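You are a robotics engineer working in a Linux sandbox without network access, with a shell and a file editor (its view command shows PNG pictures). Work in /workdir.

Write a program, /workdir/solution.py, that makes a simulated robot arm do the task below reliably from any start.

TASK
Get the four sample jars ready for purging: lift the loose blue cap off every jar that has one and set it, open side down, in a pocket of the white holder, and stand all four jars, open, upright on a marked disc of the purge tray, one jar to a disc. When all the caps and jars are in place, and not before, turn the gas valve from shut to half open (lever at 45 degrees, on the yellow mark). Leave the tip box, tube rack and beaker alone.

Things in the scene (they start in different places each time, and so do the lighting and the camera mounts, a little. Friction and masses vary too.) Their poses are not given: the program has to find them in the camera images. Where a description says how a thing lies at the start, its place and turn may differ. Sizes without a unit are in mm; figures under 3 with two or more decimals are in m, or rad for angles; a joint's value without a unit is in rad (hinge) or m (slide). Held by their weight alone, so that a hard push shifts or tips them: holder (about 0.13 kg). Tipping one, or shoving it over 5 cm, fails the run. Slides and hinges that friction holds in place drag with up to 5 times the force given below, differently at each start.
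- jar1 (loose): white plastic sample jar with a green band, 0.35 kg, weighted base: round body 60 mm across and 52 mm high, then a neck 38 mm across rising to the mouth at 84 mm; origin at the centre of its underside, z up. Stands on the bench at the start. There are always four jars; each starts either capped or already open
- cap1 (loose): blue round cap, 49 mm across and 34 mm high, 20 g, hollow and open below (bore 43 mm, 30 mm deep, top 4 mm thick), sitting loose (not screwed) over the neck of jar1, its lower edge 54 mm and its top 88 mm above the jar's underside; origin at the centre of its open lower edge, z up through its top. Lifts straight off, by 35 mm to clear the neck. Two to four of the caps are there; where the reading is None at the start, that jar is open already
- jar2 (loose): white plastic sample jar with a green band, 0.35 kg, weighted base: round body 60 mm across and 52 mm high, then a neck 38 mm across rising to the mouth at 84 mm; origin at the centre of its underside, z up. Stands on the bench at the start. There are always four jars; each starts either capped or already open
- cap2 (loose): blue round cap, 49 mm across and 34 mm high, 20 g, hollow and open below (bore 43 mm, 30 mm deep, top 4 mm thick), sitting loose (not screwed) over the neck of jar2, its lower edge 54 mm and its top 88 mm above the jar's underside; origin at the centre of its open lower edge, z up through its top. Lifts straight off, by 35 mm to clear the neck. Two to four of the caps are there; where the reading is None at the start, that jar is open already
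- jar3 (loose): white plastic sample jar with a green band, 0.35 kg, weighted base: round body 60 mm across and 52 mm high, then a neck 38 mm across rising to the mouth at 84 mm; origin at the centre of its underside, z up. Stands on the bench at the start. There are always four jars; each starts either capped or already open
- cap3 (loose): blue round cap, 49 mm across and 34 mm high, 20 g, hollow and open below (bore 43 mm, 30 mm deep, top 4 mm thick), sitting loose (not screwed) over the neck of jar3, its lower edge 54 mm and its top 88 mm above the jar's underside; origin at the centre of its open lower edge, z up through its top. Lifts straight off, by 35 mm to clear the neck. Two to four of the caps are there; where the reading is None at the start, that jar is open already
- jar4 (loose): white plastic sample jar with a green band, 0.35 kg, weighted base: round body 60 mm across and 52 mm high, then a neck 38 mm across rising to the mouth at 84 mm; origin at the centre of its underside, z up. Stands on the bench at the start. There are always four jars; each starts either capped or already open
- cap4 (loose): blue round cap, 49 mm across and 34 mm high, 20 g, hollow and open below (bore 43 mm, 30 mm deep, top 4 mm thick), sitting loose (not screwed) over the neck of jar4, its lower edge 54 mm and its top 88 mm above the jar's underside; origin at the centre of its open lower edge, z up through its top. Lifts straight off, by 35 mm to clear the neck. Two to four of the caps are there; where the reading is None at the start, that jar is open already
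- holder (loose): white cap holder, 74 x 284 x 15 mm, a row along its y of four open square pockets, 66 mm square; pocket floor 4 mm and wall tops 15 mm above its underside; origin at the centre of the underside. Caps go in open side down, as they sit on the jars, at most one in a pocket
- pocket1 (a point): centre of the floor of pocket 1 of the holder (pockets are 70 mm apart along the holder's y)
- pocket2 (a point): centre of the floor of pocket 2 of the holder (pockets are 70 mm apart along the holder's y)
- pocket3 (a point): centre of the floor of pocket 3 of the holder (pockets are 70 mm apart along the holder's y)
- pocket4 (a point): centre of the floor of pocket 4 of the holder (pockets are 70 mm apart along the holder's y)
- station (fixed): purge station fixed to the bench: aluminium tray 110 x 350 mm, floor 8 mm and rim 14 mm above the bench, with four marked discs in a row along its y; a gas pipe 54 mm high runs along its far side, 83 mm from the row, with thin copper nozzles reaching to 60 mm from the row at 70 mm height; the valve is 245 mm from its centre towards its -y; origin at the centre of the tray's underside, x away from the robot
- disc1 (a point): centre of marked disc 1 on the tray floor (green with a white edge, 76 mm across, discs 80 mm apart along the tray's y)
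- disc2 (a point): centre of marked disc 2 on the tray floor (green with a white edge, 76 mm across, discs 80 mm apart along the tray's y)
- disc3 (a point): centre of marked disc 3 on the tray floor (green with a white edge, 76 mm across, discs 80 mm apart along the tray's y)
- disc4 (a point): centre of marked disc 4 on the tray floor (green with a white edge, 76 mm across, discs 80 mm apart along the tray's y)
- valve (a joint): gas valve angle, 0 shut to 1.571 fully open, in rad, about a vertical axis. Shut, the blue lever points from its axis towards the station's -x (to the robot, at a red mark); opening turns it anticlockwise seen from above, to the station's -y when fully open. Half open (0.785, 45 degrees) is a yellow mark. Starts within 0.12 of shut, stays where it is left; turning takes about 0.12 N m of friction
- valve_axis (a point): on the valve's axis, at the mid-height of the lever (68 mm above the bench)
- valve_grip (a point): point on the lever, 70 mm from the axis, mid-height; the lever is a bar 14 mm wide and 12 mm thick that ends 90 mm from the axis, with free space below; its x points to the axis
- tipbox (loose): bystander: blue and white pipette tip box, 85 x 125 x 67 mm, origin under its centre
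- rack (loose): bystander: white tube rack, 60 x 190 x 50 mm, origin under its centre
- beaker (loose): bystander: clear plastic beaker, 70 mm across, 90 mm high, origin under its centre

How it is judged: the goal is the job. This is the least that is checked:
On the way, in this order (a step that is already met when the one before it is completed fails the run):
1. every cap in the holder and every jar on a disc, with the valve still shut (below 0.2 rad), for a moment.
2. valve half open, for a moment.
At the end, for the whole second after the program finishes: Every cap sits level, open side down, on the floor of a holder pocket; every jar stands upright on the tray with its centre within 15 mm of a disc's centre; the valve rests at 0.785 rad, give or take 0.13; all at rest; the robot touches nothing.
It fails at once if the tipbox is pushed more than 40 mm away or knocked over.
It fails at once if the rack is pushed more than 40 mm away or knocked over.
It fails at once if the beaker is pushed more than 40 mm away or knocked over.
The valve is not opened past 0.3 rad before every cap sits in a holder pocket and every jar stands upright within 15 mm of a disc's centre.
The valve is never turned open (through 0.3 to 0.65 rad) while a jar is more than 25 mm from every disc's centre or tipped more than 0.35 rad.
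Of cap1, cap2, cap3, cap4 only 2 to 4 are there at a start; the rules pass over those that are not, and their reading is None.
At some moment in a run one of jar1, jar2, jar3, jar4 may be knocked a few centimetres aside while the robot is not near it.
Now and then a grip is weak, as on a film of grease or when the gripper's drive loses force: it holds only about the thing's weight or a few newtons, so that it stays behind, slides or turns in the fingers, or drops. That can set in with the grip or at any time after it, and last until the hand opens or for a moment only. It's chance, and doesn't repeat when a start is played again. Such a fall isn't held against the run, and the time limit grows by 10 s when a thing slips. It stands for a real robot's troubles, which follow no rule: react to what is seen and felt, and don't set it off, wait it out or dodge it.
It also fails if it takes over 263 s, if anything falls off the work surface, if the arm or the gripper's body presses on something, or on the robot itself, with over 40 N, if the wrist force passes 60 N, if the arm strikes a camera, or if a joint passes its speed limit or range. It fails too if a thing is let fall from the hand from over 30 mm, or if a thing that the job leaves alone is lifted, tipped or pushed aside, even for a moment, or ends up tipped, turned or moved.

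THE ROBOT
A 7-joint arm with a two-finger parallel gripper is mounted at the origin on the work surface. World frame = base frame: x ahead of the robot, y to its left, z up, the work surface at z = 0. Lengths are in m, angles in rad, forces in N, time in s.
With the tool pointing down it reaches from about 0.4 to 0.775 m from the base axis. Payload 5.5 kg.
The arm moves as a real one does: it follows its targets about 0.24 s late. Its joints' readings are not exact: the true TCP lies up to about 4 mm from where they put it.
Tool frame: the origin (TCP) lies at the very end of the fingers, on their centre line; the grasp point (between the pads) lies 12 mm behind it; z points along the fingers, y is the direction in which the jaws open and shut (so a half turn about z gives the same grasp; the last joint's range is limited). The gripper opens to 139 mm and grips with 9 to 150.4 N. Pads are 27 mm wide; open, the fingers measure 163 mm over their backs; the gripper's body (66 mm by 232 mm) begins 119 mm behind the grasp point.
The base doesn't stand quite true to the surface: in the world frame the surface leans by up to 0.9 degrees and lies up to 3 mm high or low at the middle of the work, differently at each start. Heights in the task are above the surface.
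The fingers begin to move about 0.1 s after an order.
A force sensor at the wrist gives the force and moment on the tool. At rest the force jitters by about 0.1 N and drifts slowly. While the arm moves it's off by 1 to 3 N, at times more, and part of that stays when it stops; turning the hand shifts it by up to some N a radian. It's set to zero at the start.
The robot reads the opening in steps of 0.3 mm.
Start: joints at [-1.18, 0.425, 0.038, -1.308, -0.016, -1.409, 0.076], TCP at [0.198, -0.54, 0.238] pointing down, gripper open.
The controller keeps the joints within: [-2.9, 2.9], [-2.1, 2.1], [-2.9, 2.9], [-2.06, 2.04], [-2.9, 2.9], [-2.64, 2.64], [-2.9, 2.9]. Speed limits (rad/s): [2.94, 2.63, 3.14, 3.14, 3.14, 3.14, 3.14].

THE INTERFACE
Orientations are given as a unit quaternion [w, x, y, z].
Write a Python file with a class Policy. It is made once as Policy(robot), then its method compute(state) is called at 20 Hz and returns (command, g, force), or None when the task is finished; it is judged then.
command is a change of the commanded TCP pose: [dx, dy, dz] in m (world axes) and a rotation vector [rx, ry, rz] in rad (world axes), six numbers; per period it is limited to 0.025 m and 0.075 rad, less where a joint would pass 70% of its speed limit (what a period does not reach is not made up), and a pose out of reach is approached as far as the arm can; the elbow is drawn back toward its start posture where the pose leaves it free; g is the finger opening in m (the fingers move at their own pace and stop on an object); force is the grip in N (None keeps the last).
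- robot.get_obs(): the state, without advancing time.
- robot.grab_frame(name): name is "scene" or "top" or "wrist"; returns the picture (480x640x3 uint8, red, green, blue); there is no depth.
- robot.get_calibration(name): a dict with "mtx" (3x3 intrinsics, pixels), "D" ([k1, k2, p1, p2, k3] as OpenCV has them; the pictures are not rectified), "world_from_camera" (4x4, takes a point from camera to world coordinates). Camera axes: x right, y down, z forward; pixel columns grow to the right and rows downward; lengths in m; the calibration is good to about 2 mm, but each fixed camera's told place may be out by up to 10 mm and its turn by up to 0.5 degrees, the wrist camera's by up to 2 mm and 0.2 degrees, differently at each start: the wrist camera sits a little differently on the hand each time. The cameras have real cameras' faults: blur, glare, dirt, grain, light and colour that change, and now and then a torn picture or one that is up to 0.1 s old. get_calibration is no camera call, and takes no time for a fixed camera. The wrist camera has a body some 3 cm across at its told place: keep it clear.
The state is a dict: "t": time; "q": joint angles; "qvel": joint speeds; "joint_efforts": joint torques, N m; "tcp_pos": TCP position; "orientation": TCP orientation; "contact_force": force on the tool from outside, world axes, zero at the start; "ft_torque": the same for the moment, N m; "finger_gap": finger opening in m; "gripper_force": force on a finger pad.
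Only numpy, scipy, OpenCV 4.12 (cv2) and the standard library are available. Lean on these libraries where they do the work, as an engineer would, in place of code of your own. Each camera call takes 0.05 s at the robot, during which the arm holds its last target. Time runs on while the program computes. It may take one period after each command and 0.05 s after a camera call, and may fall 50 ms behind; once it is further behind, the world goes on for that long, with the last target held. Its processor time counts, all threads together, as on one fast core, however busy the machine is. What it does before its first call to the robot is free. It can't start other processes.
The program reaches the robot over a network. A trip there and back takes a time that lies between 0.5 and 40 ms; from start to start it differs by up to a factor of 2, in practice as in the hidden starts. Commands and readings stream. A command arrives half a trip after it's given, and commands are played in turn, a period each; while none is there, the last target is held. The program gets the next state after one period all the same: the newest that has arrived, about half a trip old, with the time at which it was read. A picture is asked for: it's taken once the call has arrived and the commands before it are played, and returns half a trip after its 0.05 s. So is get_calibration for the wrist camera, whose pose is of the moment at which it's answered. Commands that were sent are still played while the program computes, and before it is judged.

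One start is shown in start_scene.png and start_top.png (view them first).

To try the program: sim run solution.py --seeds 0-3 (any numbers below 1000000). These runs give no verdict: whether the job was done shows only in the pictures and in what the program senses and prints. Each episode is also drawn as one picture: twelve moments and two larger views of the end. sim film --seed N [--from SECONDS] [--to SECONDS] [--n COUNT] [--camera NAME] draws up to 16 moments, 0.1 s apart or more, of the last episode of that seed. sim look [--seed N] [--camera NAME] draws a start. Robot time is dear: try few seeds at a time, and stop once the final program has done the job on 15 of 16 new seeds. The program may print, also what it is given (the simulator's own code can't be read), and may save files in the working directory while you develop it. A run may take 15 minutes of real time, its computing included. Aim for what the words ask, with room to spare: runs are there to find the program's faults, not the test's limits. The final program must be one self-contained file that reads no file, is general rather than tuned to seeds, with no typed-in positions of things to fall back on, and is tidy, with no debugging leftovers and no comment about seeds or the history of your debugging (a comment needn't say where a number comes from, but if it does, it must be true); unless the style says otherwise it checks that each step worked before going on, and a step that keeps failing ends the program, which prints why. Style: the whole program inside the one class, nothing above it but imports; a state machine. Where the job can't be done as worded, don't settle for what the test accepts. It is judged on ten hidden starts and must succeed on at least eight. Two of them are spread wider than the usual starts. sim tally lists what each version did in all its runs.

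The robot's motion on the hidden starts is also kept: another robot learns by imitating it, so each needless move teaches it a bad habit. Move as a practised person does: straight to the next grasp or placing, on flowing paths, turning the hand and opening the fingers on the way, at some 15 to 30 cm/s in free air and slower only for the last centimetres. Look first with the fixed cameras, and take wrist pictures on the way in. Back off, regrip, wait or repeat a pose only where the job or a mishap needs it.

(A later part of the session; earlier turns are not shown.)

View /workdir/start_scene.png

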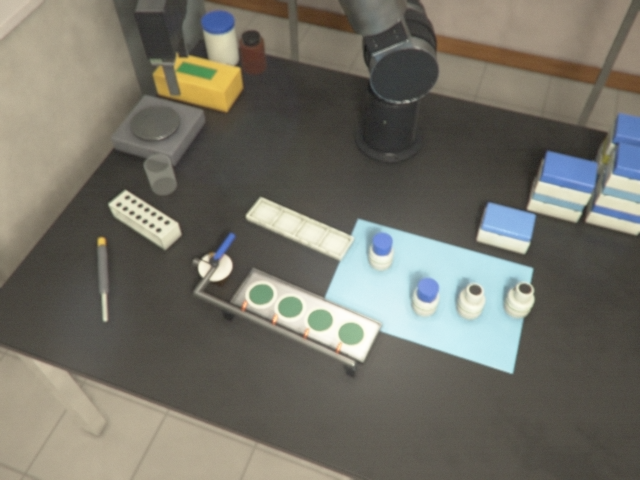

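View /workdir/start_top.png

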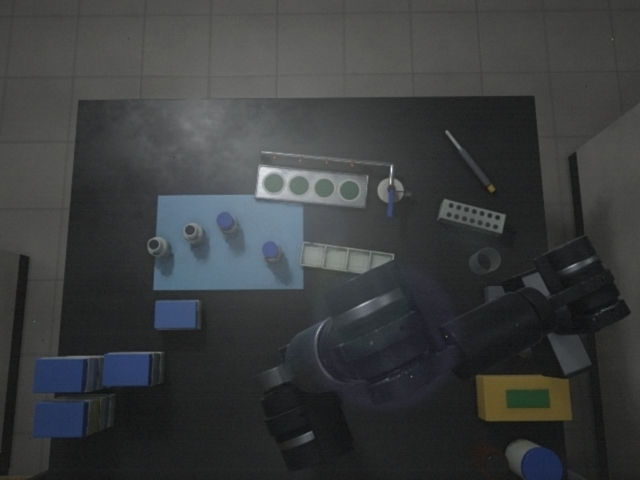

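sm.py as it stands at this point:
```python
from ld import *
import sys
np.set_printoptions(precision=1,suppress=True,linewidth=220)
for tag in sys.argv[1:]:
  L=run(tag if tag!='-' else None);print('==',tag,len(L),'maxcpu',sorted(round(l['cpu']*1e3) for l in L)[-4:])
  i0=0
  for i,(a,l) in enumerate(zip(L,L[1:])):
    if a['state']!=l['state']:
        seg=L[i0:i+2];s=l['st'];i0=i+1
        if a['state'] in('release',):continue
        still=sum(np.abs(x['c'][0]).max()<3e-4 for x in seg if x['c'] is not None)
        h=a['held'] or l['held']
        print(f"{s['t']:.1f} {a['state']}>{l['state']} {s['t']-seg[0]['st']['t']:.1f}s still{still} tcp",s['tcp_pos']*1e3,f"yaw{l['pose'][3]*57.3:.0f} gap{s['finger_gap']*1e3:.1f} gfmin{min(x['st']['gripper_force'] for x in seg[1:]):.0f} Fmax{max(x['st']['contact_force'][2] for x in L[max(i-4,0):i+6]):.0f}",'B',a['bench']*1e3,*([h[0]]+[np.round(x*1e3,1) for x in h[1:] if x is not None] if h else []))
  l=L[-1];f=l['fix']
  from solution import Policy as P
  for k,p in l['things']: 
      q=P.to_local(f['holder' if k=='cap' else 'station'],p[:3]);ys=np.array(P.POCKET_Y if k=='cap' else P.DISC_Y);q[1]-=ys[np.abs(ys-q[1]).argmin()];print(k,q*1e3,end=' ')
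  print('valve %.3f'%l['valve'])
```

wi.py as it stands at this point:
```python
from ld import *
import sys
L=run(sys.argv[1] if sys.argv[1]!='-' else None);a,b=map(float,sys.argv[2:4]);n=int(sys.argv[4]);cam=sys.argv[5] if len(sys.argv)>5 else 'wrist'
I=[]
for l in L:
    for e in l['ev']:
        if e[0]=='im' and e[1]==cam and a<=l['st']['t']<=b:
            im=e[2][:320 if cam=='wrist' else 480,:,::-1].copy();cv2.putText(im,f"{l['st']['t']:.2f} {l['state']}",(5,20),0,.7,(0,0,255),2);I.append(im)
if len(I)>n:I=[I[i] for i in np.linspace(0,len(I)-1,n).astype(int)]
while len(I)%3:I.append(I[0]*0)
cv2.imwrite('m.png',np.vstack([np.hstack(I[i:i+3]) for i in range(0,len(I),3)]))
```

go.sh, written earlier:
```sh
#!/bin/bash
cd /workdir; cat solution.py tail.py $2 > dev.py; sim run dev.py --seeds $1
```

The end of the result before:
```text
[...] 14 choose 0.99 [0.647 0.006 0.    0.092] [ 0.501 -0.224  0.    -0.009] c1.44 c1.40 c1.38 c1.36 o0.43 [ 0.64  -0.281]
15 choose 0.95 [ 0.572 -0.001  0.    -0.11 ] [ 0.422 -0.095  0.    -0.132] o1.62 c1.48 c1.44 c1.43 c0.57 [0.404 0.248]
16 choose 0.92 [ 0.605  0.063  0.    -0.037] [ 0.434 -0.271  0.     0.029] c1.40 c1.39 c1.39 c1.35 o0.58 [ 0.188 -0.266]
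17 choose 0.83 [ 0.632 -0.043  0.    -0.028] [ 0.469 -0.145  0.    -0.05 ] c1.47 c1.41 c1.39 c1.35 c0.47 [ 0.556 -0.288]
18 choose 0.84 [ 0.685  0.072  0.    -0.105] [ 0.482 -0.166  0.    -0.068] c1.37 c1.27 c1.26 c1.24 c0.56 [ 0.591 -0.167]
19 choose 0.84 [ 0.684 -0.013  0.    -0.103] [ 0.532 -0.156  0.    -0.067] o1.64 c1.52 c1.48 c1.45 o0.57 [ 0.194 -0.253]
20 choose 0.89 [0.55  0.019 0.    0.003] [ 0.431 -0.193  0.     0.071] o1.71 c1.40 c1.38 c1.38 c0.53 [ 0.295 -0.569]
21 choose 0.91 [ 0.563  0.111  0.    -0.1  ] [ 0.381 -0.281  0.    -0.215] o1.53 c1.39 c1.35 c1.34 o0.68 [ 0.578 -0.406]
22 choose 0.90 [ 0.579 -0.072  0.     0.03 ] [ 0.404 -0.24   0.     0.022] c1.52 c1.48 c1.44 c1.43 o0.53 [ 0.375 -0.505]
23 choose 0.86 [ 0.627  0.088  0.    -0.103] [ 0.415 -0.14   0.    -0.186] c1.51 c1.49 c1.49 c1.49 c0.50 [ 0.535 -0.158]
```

```bash
cd /workdir; rm -f runs/222*; cat > inj.py <<'E'
def _inject(s,c):
    if not hasattr(s,'n'): s.n=0; s.prev=None; s.k=0; s.loose=0; s.fired=False
    if s.held is not s.prev and s.held is not None: s.n+=1; s.k=0; s.fired=False
    s.prev=s.held; s.k+=1
    if s.held and not s.fired:
        moved=s.distance(s.tcp,s.held.thing.pose)
        if s.n in(1,4) and s.k==2 or s.n in(2,5,8) and moved>(0.14 if s.held.thing.kind=='cap' else .05):
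            s.fired=True; s.loose=7 if s.k==2 else 3; s.w=s.held.grip.width+.002; print('inject',s.n,s.held.thing.kind,s.obs['t'],s.tcp)
    if s.loose: s.loose-=1; return c[0],s.w,c[2]
    return c
Policy.inject=_inject
E
(./go.sh 8 > o1.txt; ./go.sh 10-11 inj.py > o2.txt); cat o1.txt o2.txt
```

```text
seed 8: ran (56.9 s, 1.15 s of it while the program computed)
  peaks (forces smoothed over 0.04 s; joint_speed as a share of its limit): {'wrist_N': 23.12, 'joint_speed': 0.29}
  printed:
    223543_11852
    done: caps and jars in place, valve at 0.76 rad
    reach@0.0 carry@5.4 reach@8.4 carry@11.1 reach@13.9 carry@16.8 reach@19.6 carry@22.2 reach@24.9 carry@27.8 reach@30.9 carry@33.9 reach@36.9 carry@40.1 reach@43.5 carry@46.7 reach_lever@49.6 turn@52.8 withdraw@54.7 end@55.5
seed 8 drawn, picture: /workdir/pics/film_45_8.png
1 run
seed 10: ran (64.08 s, 1.32 s of it while the program computed)
  peaks (forces smoothed over 0.04 s; joint_speed as a share of its limit): {'wrist_N': 26.46, 'joint_speed': 0.29}
  printed:
    223643_20508
    inject 1 cap 4.9583 [0.449 0.067 0.078]
    the cap at [0.45 0.06] slipped out of the fingers
    inject 2 cap 8.5083 [ 0.456 -0.072  0.139]
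    the cap at [ 0.46 -0.18] slipped out of the fingers
    inject 4 open 17.5417 [0.448 0.068 0.067]
    the jar at [0.47 0.05] slipped out of the fingers
    inject 5 open 21.05 [0.483 0.028 0.114]
    the jar at [ 0.55 -0.06] slipped out of the fingers
    the jar at [ 0.52 -0.02] slipped out of the fingers
    inject 8 open 31.5333 [0.493 0.115 0.112]
    the jar at [0.53 0.02] slipped out of the fingers
    done: caps and jars in place, valve at 0.77 rad
    reach@0.0 carry@4.9 search@5.5 reach@6.1 carry@7.3 search@8.9 reach@11.3 carry@13.0 reach@15.0 carry@17.4 search@18.1 reach@19.0 carry@20.3 search@21.4 reach@22.4 carry@23.8 search@24.3 reach@25.0 carry@26.2 reach@28.4 carry@30.8 search@31.9 reach@32.8 carry@34.2 reach@36.5 carry@39.6 reach@43.6 carry@47.3 reach@51.0 carry@53.8 reach_lever@57.1 turn@59.8 withdraw@61.9 end@62.7
seed 11: ran (73.23 s, 0.92 s of it while the program computed)
  peaks (forces smoothed over 0.04 s; joint_speed as a share of its limit): {'wrist_N': 27.32, 'joint_speed': 0.37}
  printed:
    223642_20509
    inject 1 cap 4.6167 [0.572 0.052 0.075]
    the cap at [0.57 0.05] slipped out of the fingers
    inject 2 cap 8.225 [ 0.487 -0.072  0.115]
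    the cap at [ 0.43 -0.16] slipped out of the fingers
    inject 4 open 17.4833 [0.574 0.052 0.064]
    the jar at [0.59 0.03] slipped out of the fingers
    inject 5 open 20.9917 [0.604 0.005 0.113]
    the jar at [ 0.65 -0.08] slipped out of the fingers
    done: caps and jars in place, valve at 0.78 rad
    reach@0.0 carry@4.6 search@5.2 reach@5.9 carry@7.0 search@8.6 reach@11.2 carry@12.9 reach@15.2 carry@17.4 search@18.0 reach@18.9 carry@20.2 search@21.4 reach@22.1 carry@23.5 reach@25.1 carry@27.6 reach@31.3 carry@34.3 reach@35.9 carry@38.5 reach@42.0 carry@45.1 reach@48.5 carry@51.5 reach@54.3 carry@57.2 reach@60.3 carry@63.0 reach_lever@66.0 turn@69.1 withdraw@71.0 end@71.8
seed 10 drawn, picture: /workdir/pics/film_47_10.png
seed 11 drawn, picture: /workdir/pics/film_47_11.png
2 run
```

View /workdir/pics/film_47_10.png

```bash
cd /workdir; python3 sm.py 223642_20509 | grep -v '^[0-9.]* grasp'| cut -c1-150; python3 wi.py 223643_20508 8.6 12 6; cp m.png m2.png; python3 wi.py 223642_20509 8.2 11.5 6; python3 -c "
import cv2,numpy as np;cv2.imwrite('m2.png',np.vstack([cv2.imread('m2.png'),cv2.imread('m.png')]))"
```

View /workdir/m2.png

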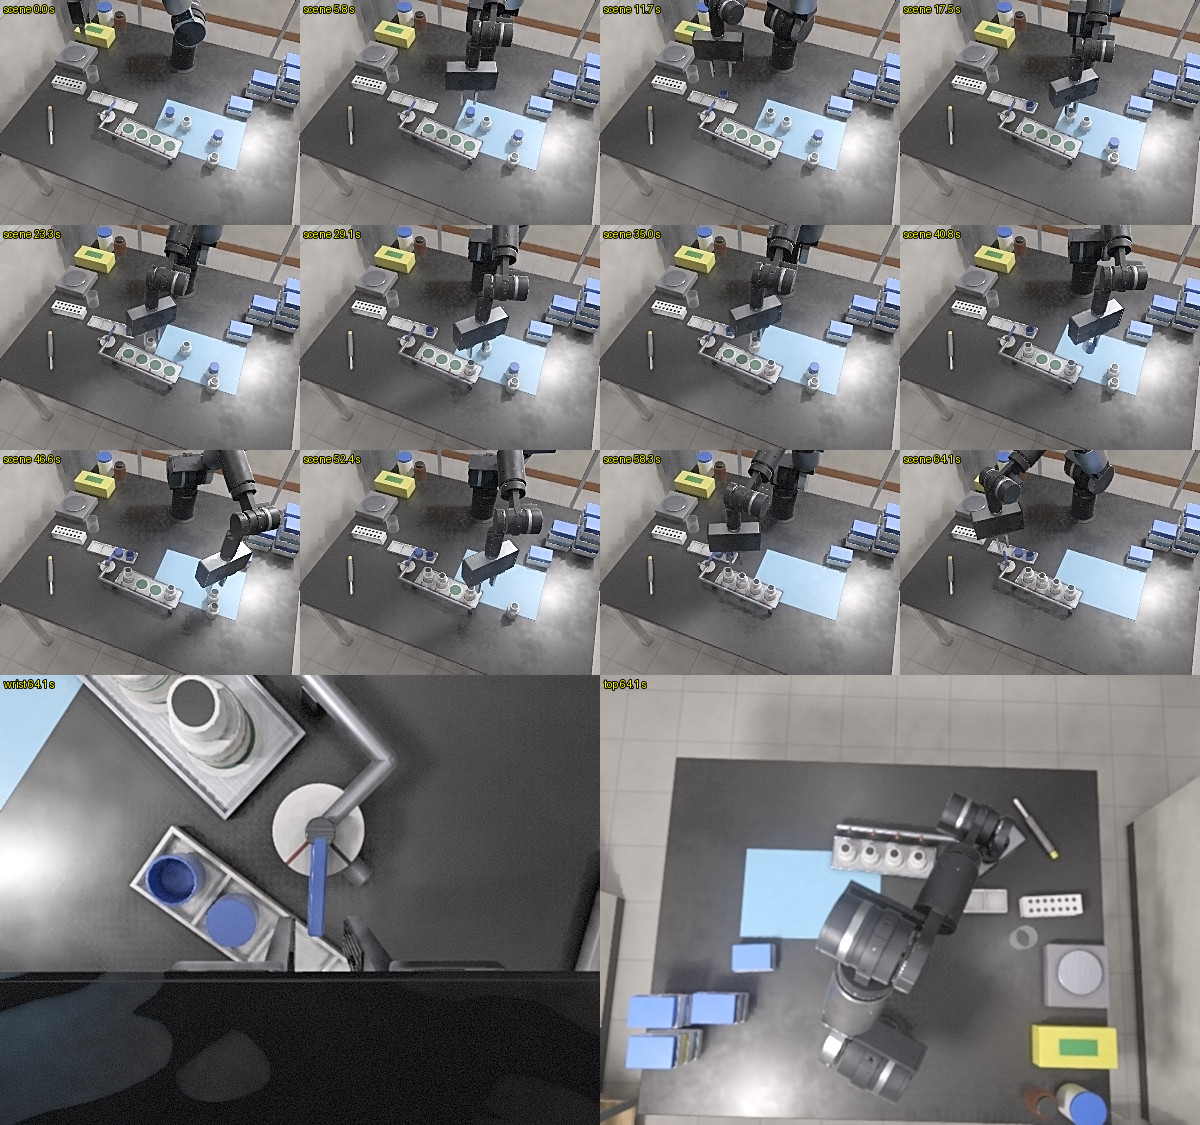

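```text
== 223642_20509 1259 maxcpu [59, 64, 251, 644]
4.3 reach>grasp 4.3s still7 tcp [571.8  51.2  77.2] yaw12 gap76.9 gfmin0 Fmax0 B [0.6 0.8 0. ]
5.2 carry>search 0.6s still0 tcp [569.8  48.4 118.7] yaw12 gap32.8 gfmin0 Fmax1 B [0.6 0.8 0. ] cap 0.0
5.9 search>reach 0.7s still4 tcp [566.7  46.7 135.9] yaw12 gap76.9 gfmin0 Fmax1 B [0.6 0.8 0. ]
6.7 reach>grasp 0.8s still6 tcp [573.2  52.4  77.2] yaw12 gap76.9 gfmin0 Fmax0 B [0.6 0.8 0. ]
8.6 carry>search 1.7s still0 tcp [ 427.  -155.8   89.4] yaw12 gap32.8 gfmin0 Fmax1 B [0.5 0.7 0. ] cap 0.0
11.2 search>reach 2.6s still8 tcp [ 550.  -121.5  200.6] yaw12 gap76.9 gfmin0 Fmax1 B [0.5 0.7 0. ]
12.6 reach>grasp 1.4s still8 tcp [ 554.3 -121.4   23.6] yaw12 gap76.9 gfmin0 Fmax0 B [ 1.3  1.  -0.6]
15.0 carry>release 2.2s still1 tcp [442.2  10.4  22.3] yaw12 gap48.6 gfmin12 Fmax23 B [ 1.1  0.9 -0.7] cap 0.0
17.1 reach>grasp 1.8s still7 tcp [573.4  52.1  66.6] yaw12 gap65.9 gfmin0 Fmax0 B [ 1.   6.  -6.7]
18.0 carry>search 0.7s still0 tcp [592.6  25.3 105.1] yaw12 gap21.7 gfmin0 Fmax2 B [ 1.   6.1 -6.7] open 0.0
18.9 search>reach 0.9s still5 tcp [593.1  24.2 137.8] yaw12 gap76.9 gfmin0 Fmax2 B [ 1.   6.1 -6.7]
19.9 reach>grasp 1.0s still7 tcp [573.9  50.7  66.2] yaw12 gap65.9 gfmin0 Fmax0 B [ 1.   6.1 -6.7]
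21.4 carry>search 1.2s still0 tcp [652.8 -82.9 121.9] yaw12 gap21.7 gfmin0 Fmax1 B [ 0.9  6.  -6.7] open 6.3
22.1 search>reach 0.8s still4 tcp [654.2 -83.8 137.4] yaw12 gap76.9 gfmin0 Fmax2 B [ 0.9  6.  -6.7]
23.2 reach>grasp 1.1s still6 tcp [653.4 -32.8  78.3] yaw12 gap65.9 gfmin0 Fmax1 B [ 0.9  6.  -6.7]
24.9 carry>release 1.4s still1 tcp [679.8 -38.7  74.5] yaw12 gap37.9 gfmin12 Fmax18 B [ 0.9  6.  -6.7] open 0.0
27.3 reach>grasp 2.3s still8 tcp [651.4 268.2  76.2] yaw49 gap76.9 gfmin0 Fmax0 B [ 0.9  7.4 -6.2]
31.1 carry>release 3.5s still1 tcp [ 398.5 -195.3   22.3] yaw78 gap48.6 gfmin12 Fmax23 B [ 0.9  7.5 -6.2] cap 0.0
34.0 reach>grasp 2.7s still8 tcp [697.9 -27.1  76. ] yaw12 gap65.9 gfmin0 Fmax0 B [ 0.8  9.8 -3.5]
35.7 carry>release 1.5s still1 tcp [680.  -38.7  71.6] yaw12 gap37.6 gfmin12 Fmax26 B [ 0.8  9.8 -3.5] open 0.0
38.2 reach>grasp 2.3s still8 tcp [652.2 267.8  66.3] yaw49 gap65.9 gfmin0 Fmax0 B [ 0.8 10.  -3.6]
41.8 carry>release 3.4s still1 tcp [ 670.7 -118.5   73.4] yaw49 gap37.6 gfmin12 Fmax27 B [ 0.8 10.  -3.6] open 0.0
44.9 reach>grasp 2.8s still7 tcp [485.4 306.   75.5] yaw69 gap76.9 gfmin0 Fmax0 B [ 0.8 10.  -3.6]
48.3 carry>release 3.1s still1 tcp [ 413.6 -126.    22.5] yaw74 gap49.0 gfmin12 Fmax23 B [ 0.7 10.1 -3.6] cap 0.0
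51.2 reach>grasp 2.8s still7 tcp [486.1 307.2  65.1] yaw74 gap65.9 gfmin0 Fmax0 B [ 0.9  9.6 -3. ]
54.1 carry>release 2.6s still1 tcp [688.2  40.8  73.1] yaw74 gap37.6 gfmin12 Fmax27 B [ 0.8  9.8 -3. ] open 0.0
56.9 reach>grasp 2.6s still8 tcp [393.4 305.6  74.9] yaw92 gap76.9 gfmin0 Fmax1 B [ 0.8  9.7 -3. ]
60.1 carry>release 2.9s still1 tcp [428.3 -57.5  22.2] yaw81 gap49.0 gfmin12 Fmax25 B [ 0.8  9.7 -3. ] cap 0.0
62.8 reach>grasp 2.5s still7 tcp [393.5 306.1  64.4] yaw81 gap65.9 gfmin0 Fmax0 B [ 0.8  9.3 -2.6]
65.8 carry>release 2.7s still1 tcp [697.  120.1  73. ] yaw81 gap37.6 gfmin12 Fmax26 B [ 0.8  9.3 -2.6] open 1.4
69.1 reach_lever>turn 3.2s still1 tcp [ 586.3 -241.9   62.7] yaw0 gap40.0 gfmin0 Fmax3 B [ 0.5  9.2 -2.6]
71.0 turn>withdraw 1.9s still17 tcp [ 602.9 -287.3   61.3] yaw39 gap32.1 gfmin0 Fmax0 B [ 0.5  9.2 -2.6]
71.8 withdraw>end 0.8s still6 tcp [ 602.4 -286.6  121.7] yaw39 gap34.2 gfmin0 Fmax2 B [ 0.5  9.2 -2.6]
open [-0.5  0.7  8.2] open [-1.1 -0.9  8.1] open [-1.5 -0.9  7.9] open [-0.9 -2.5  7.8] cap [ 2.3 -1.4  4. ] cap [ 0.1 -0.5  4.1] cap [0.1 0.  4. ] ca
```

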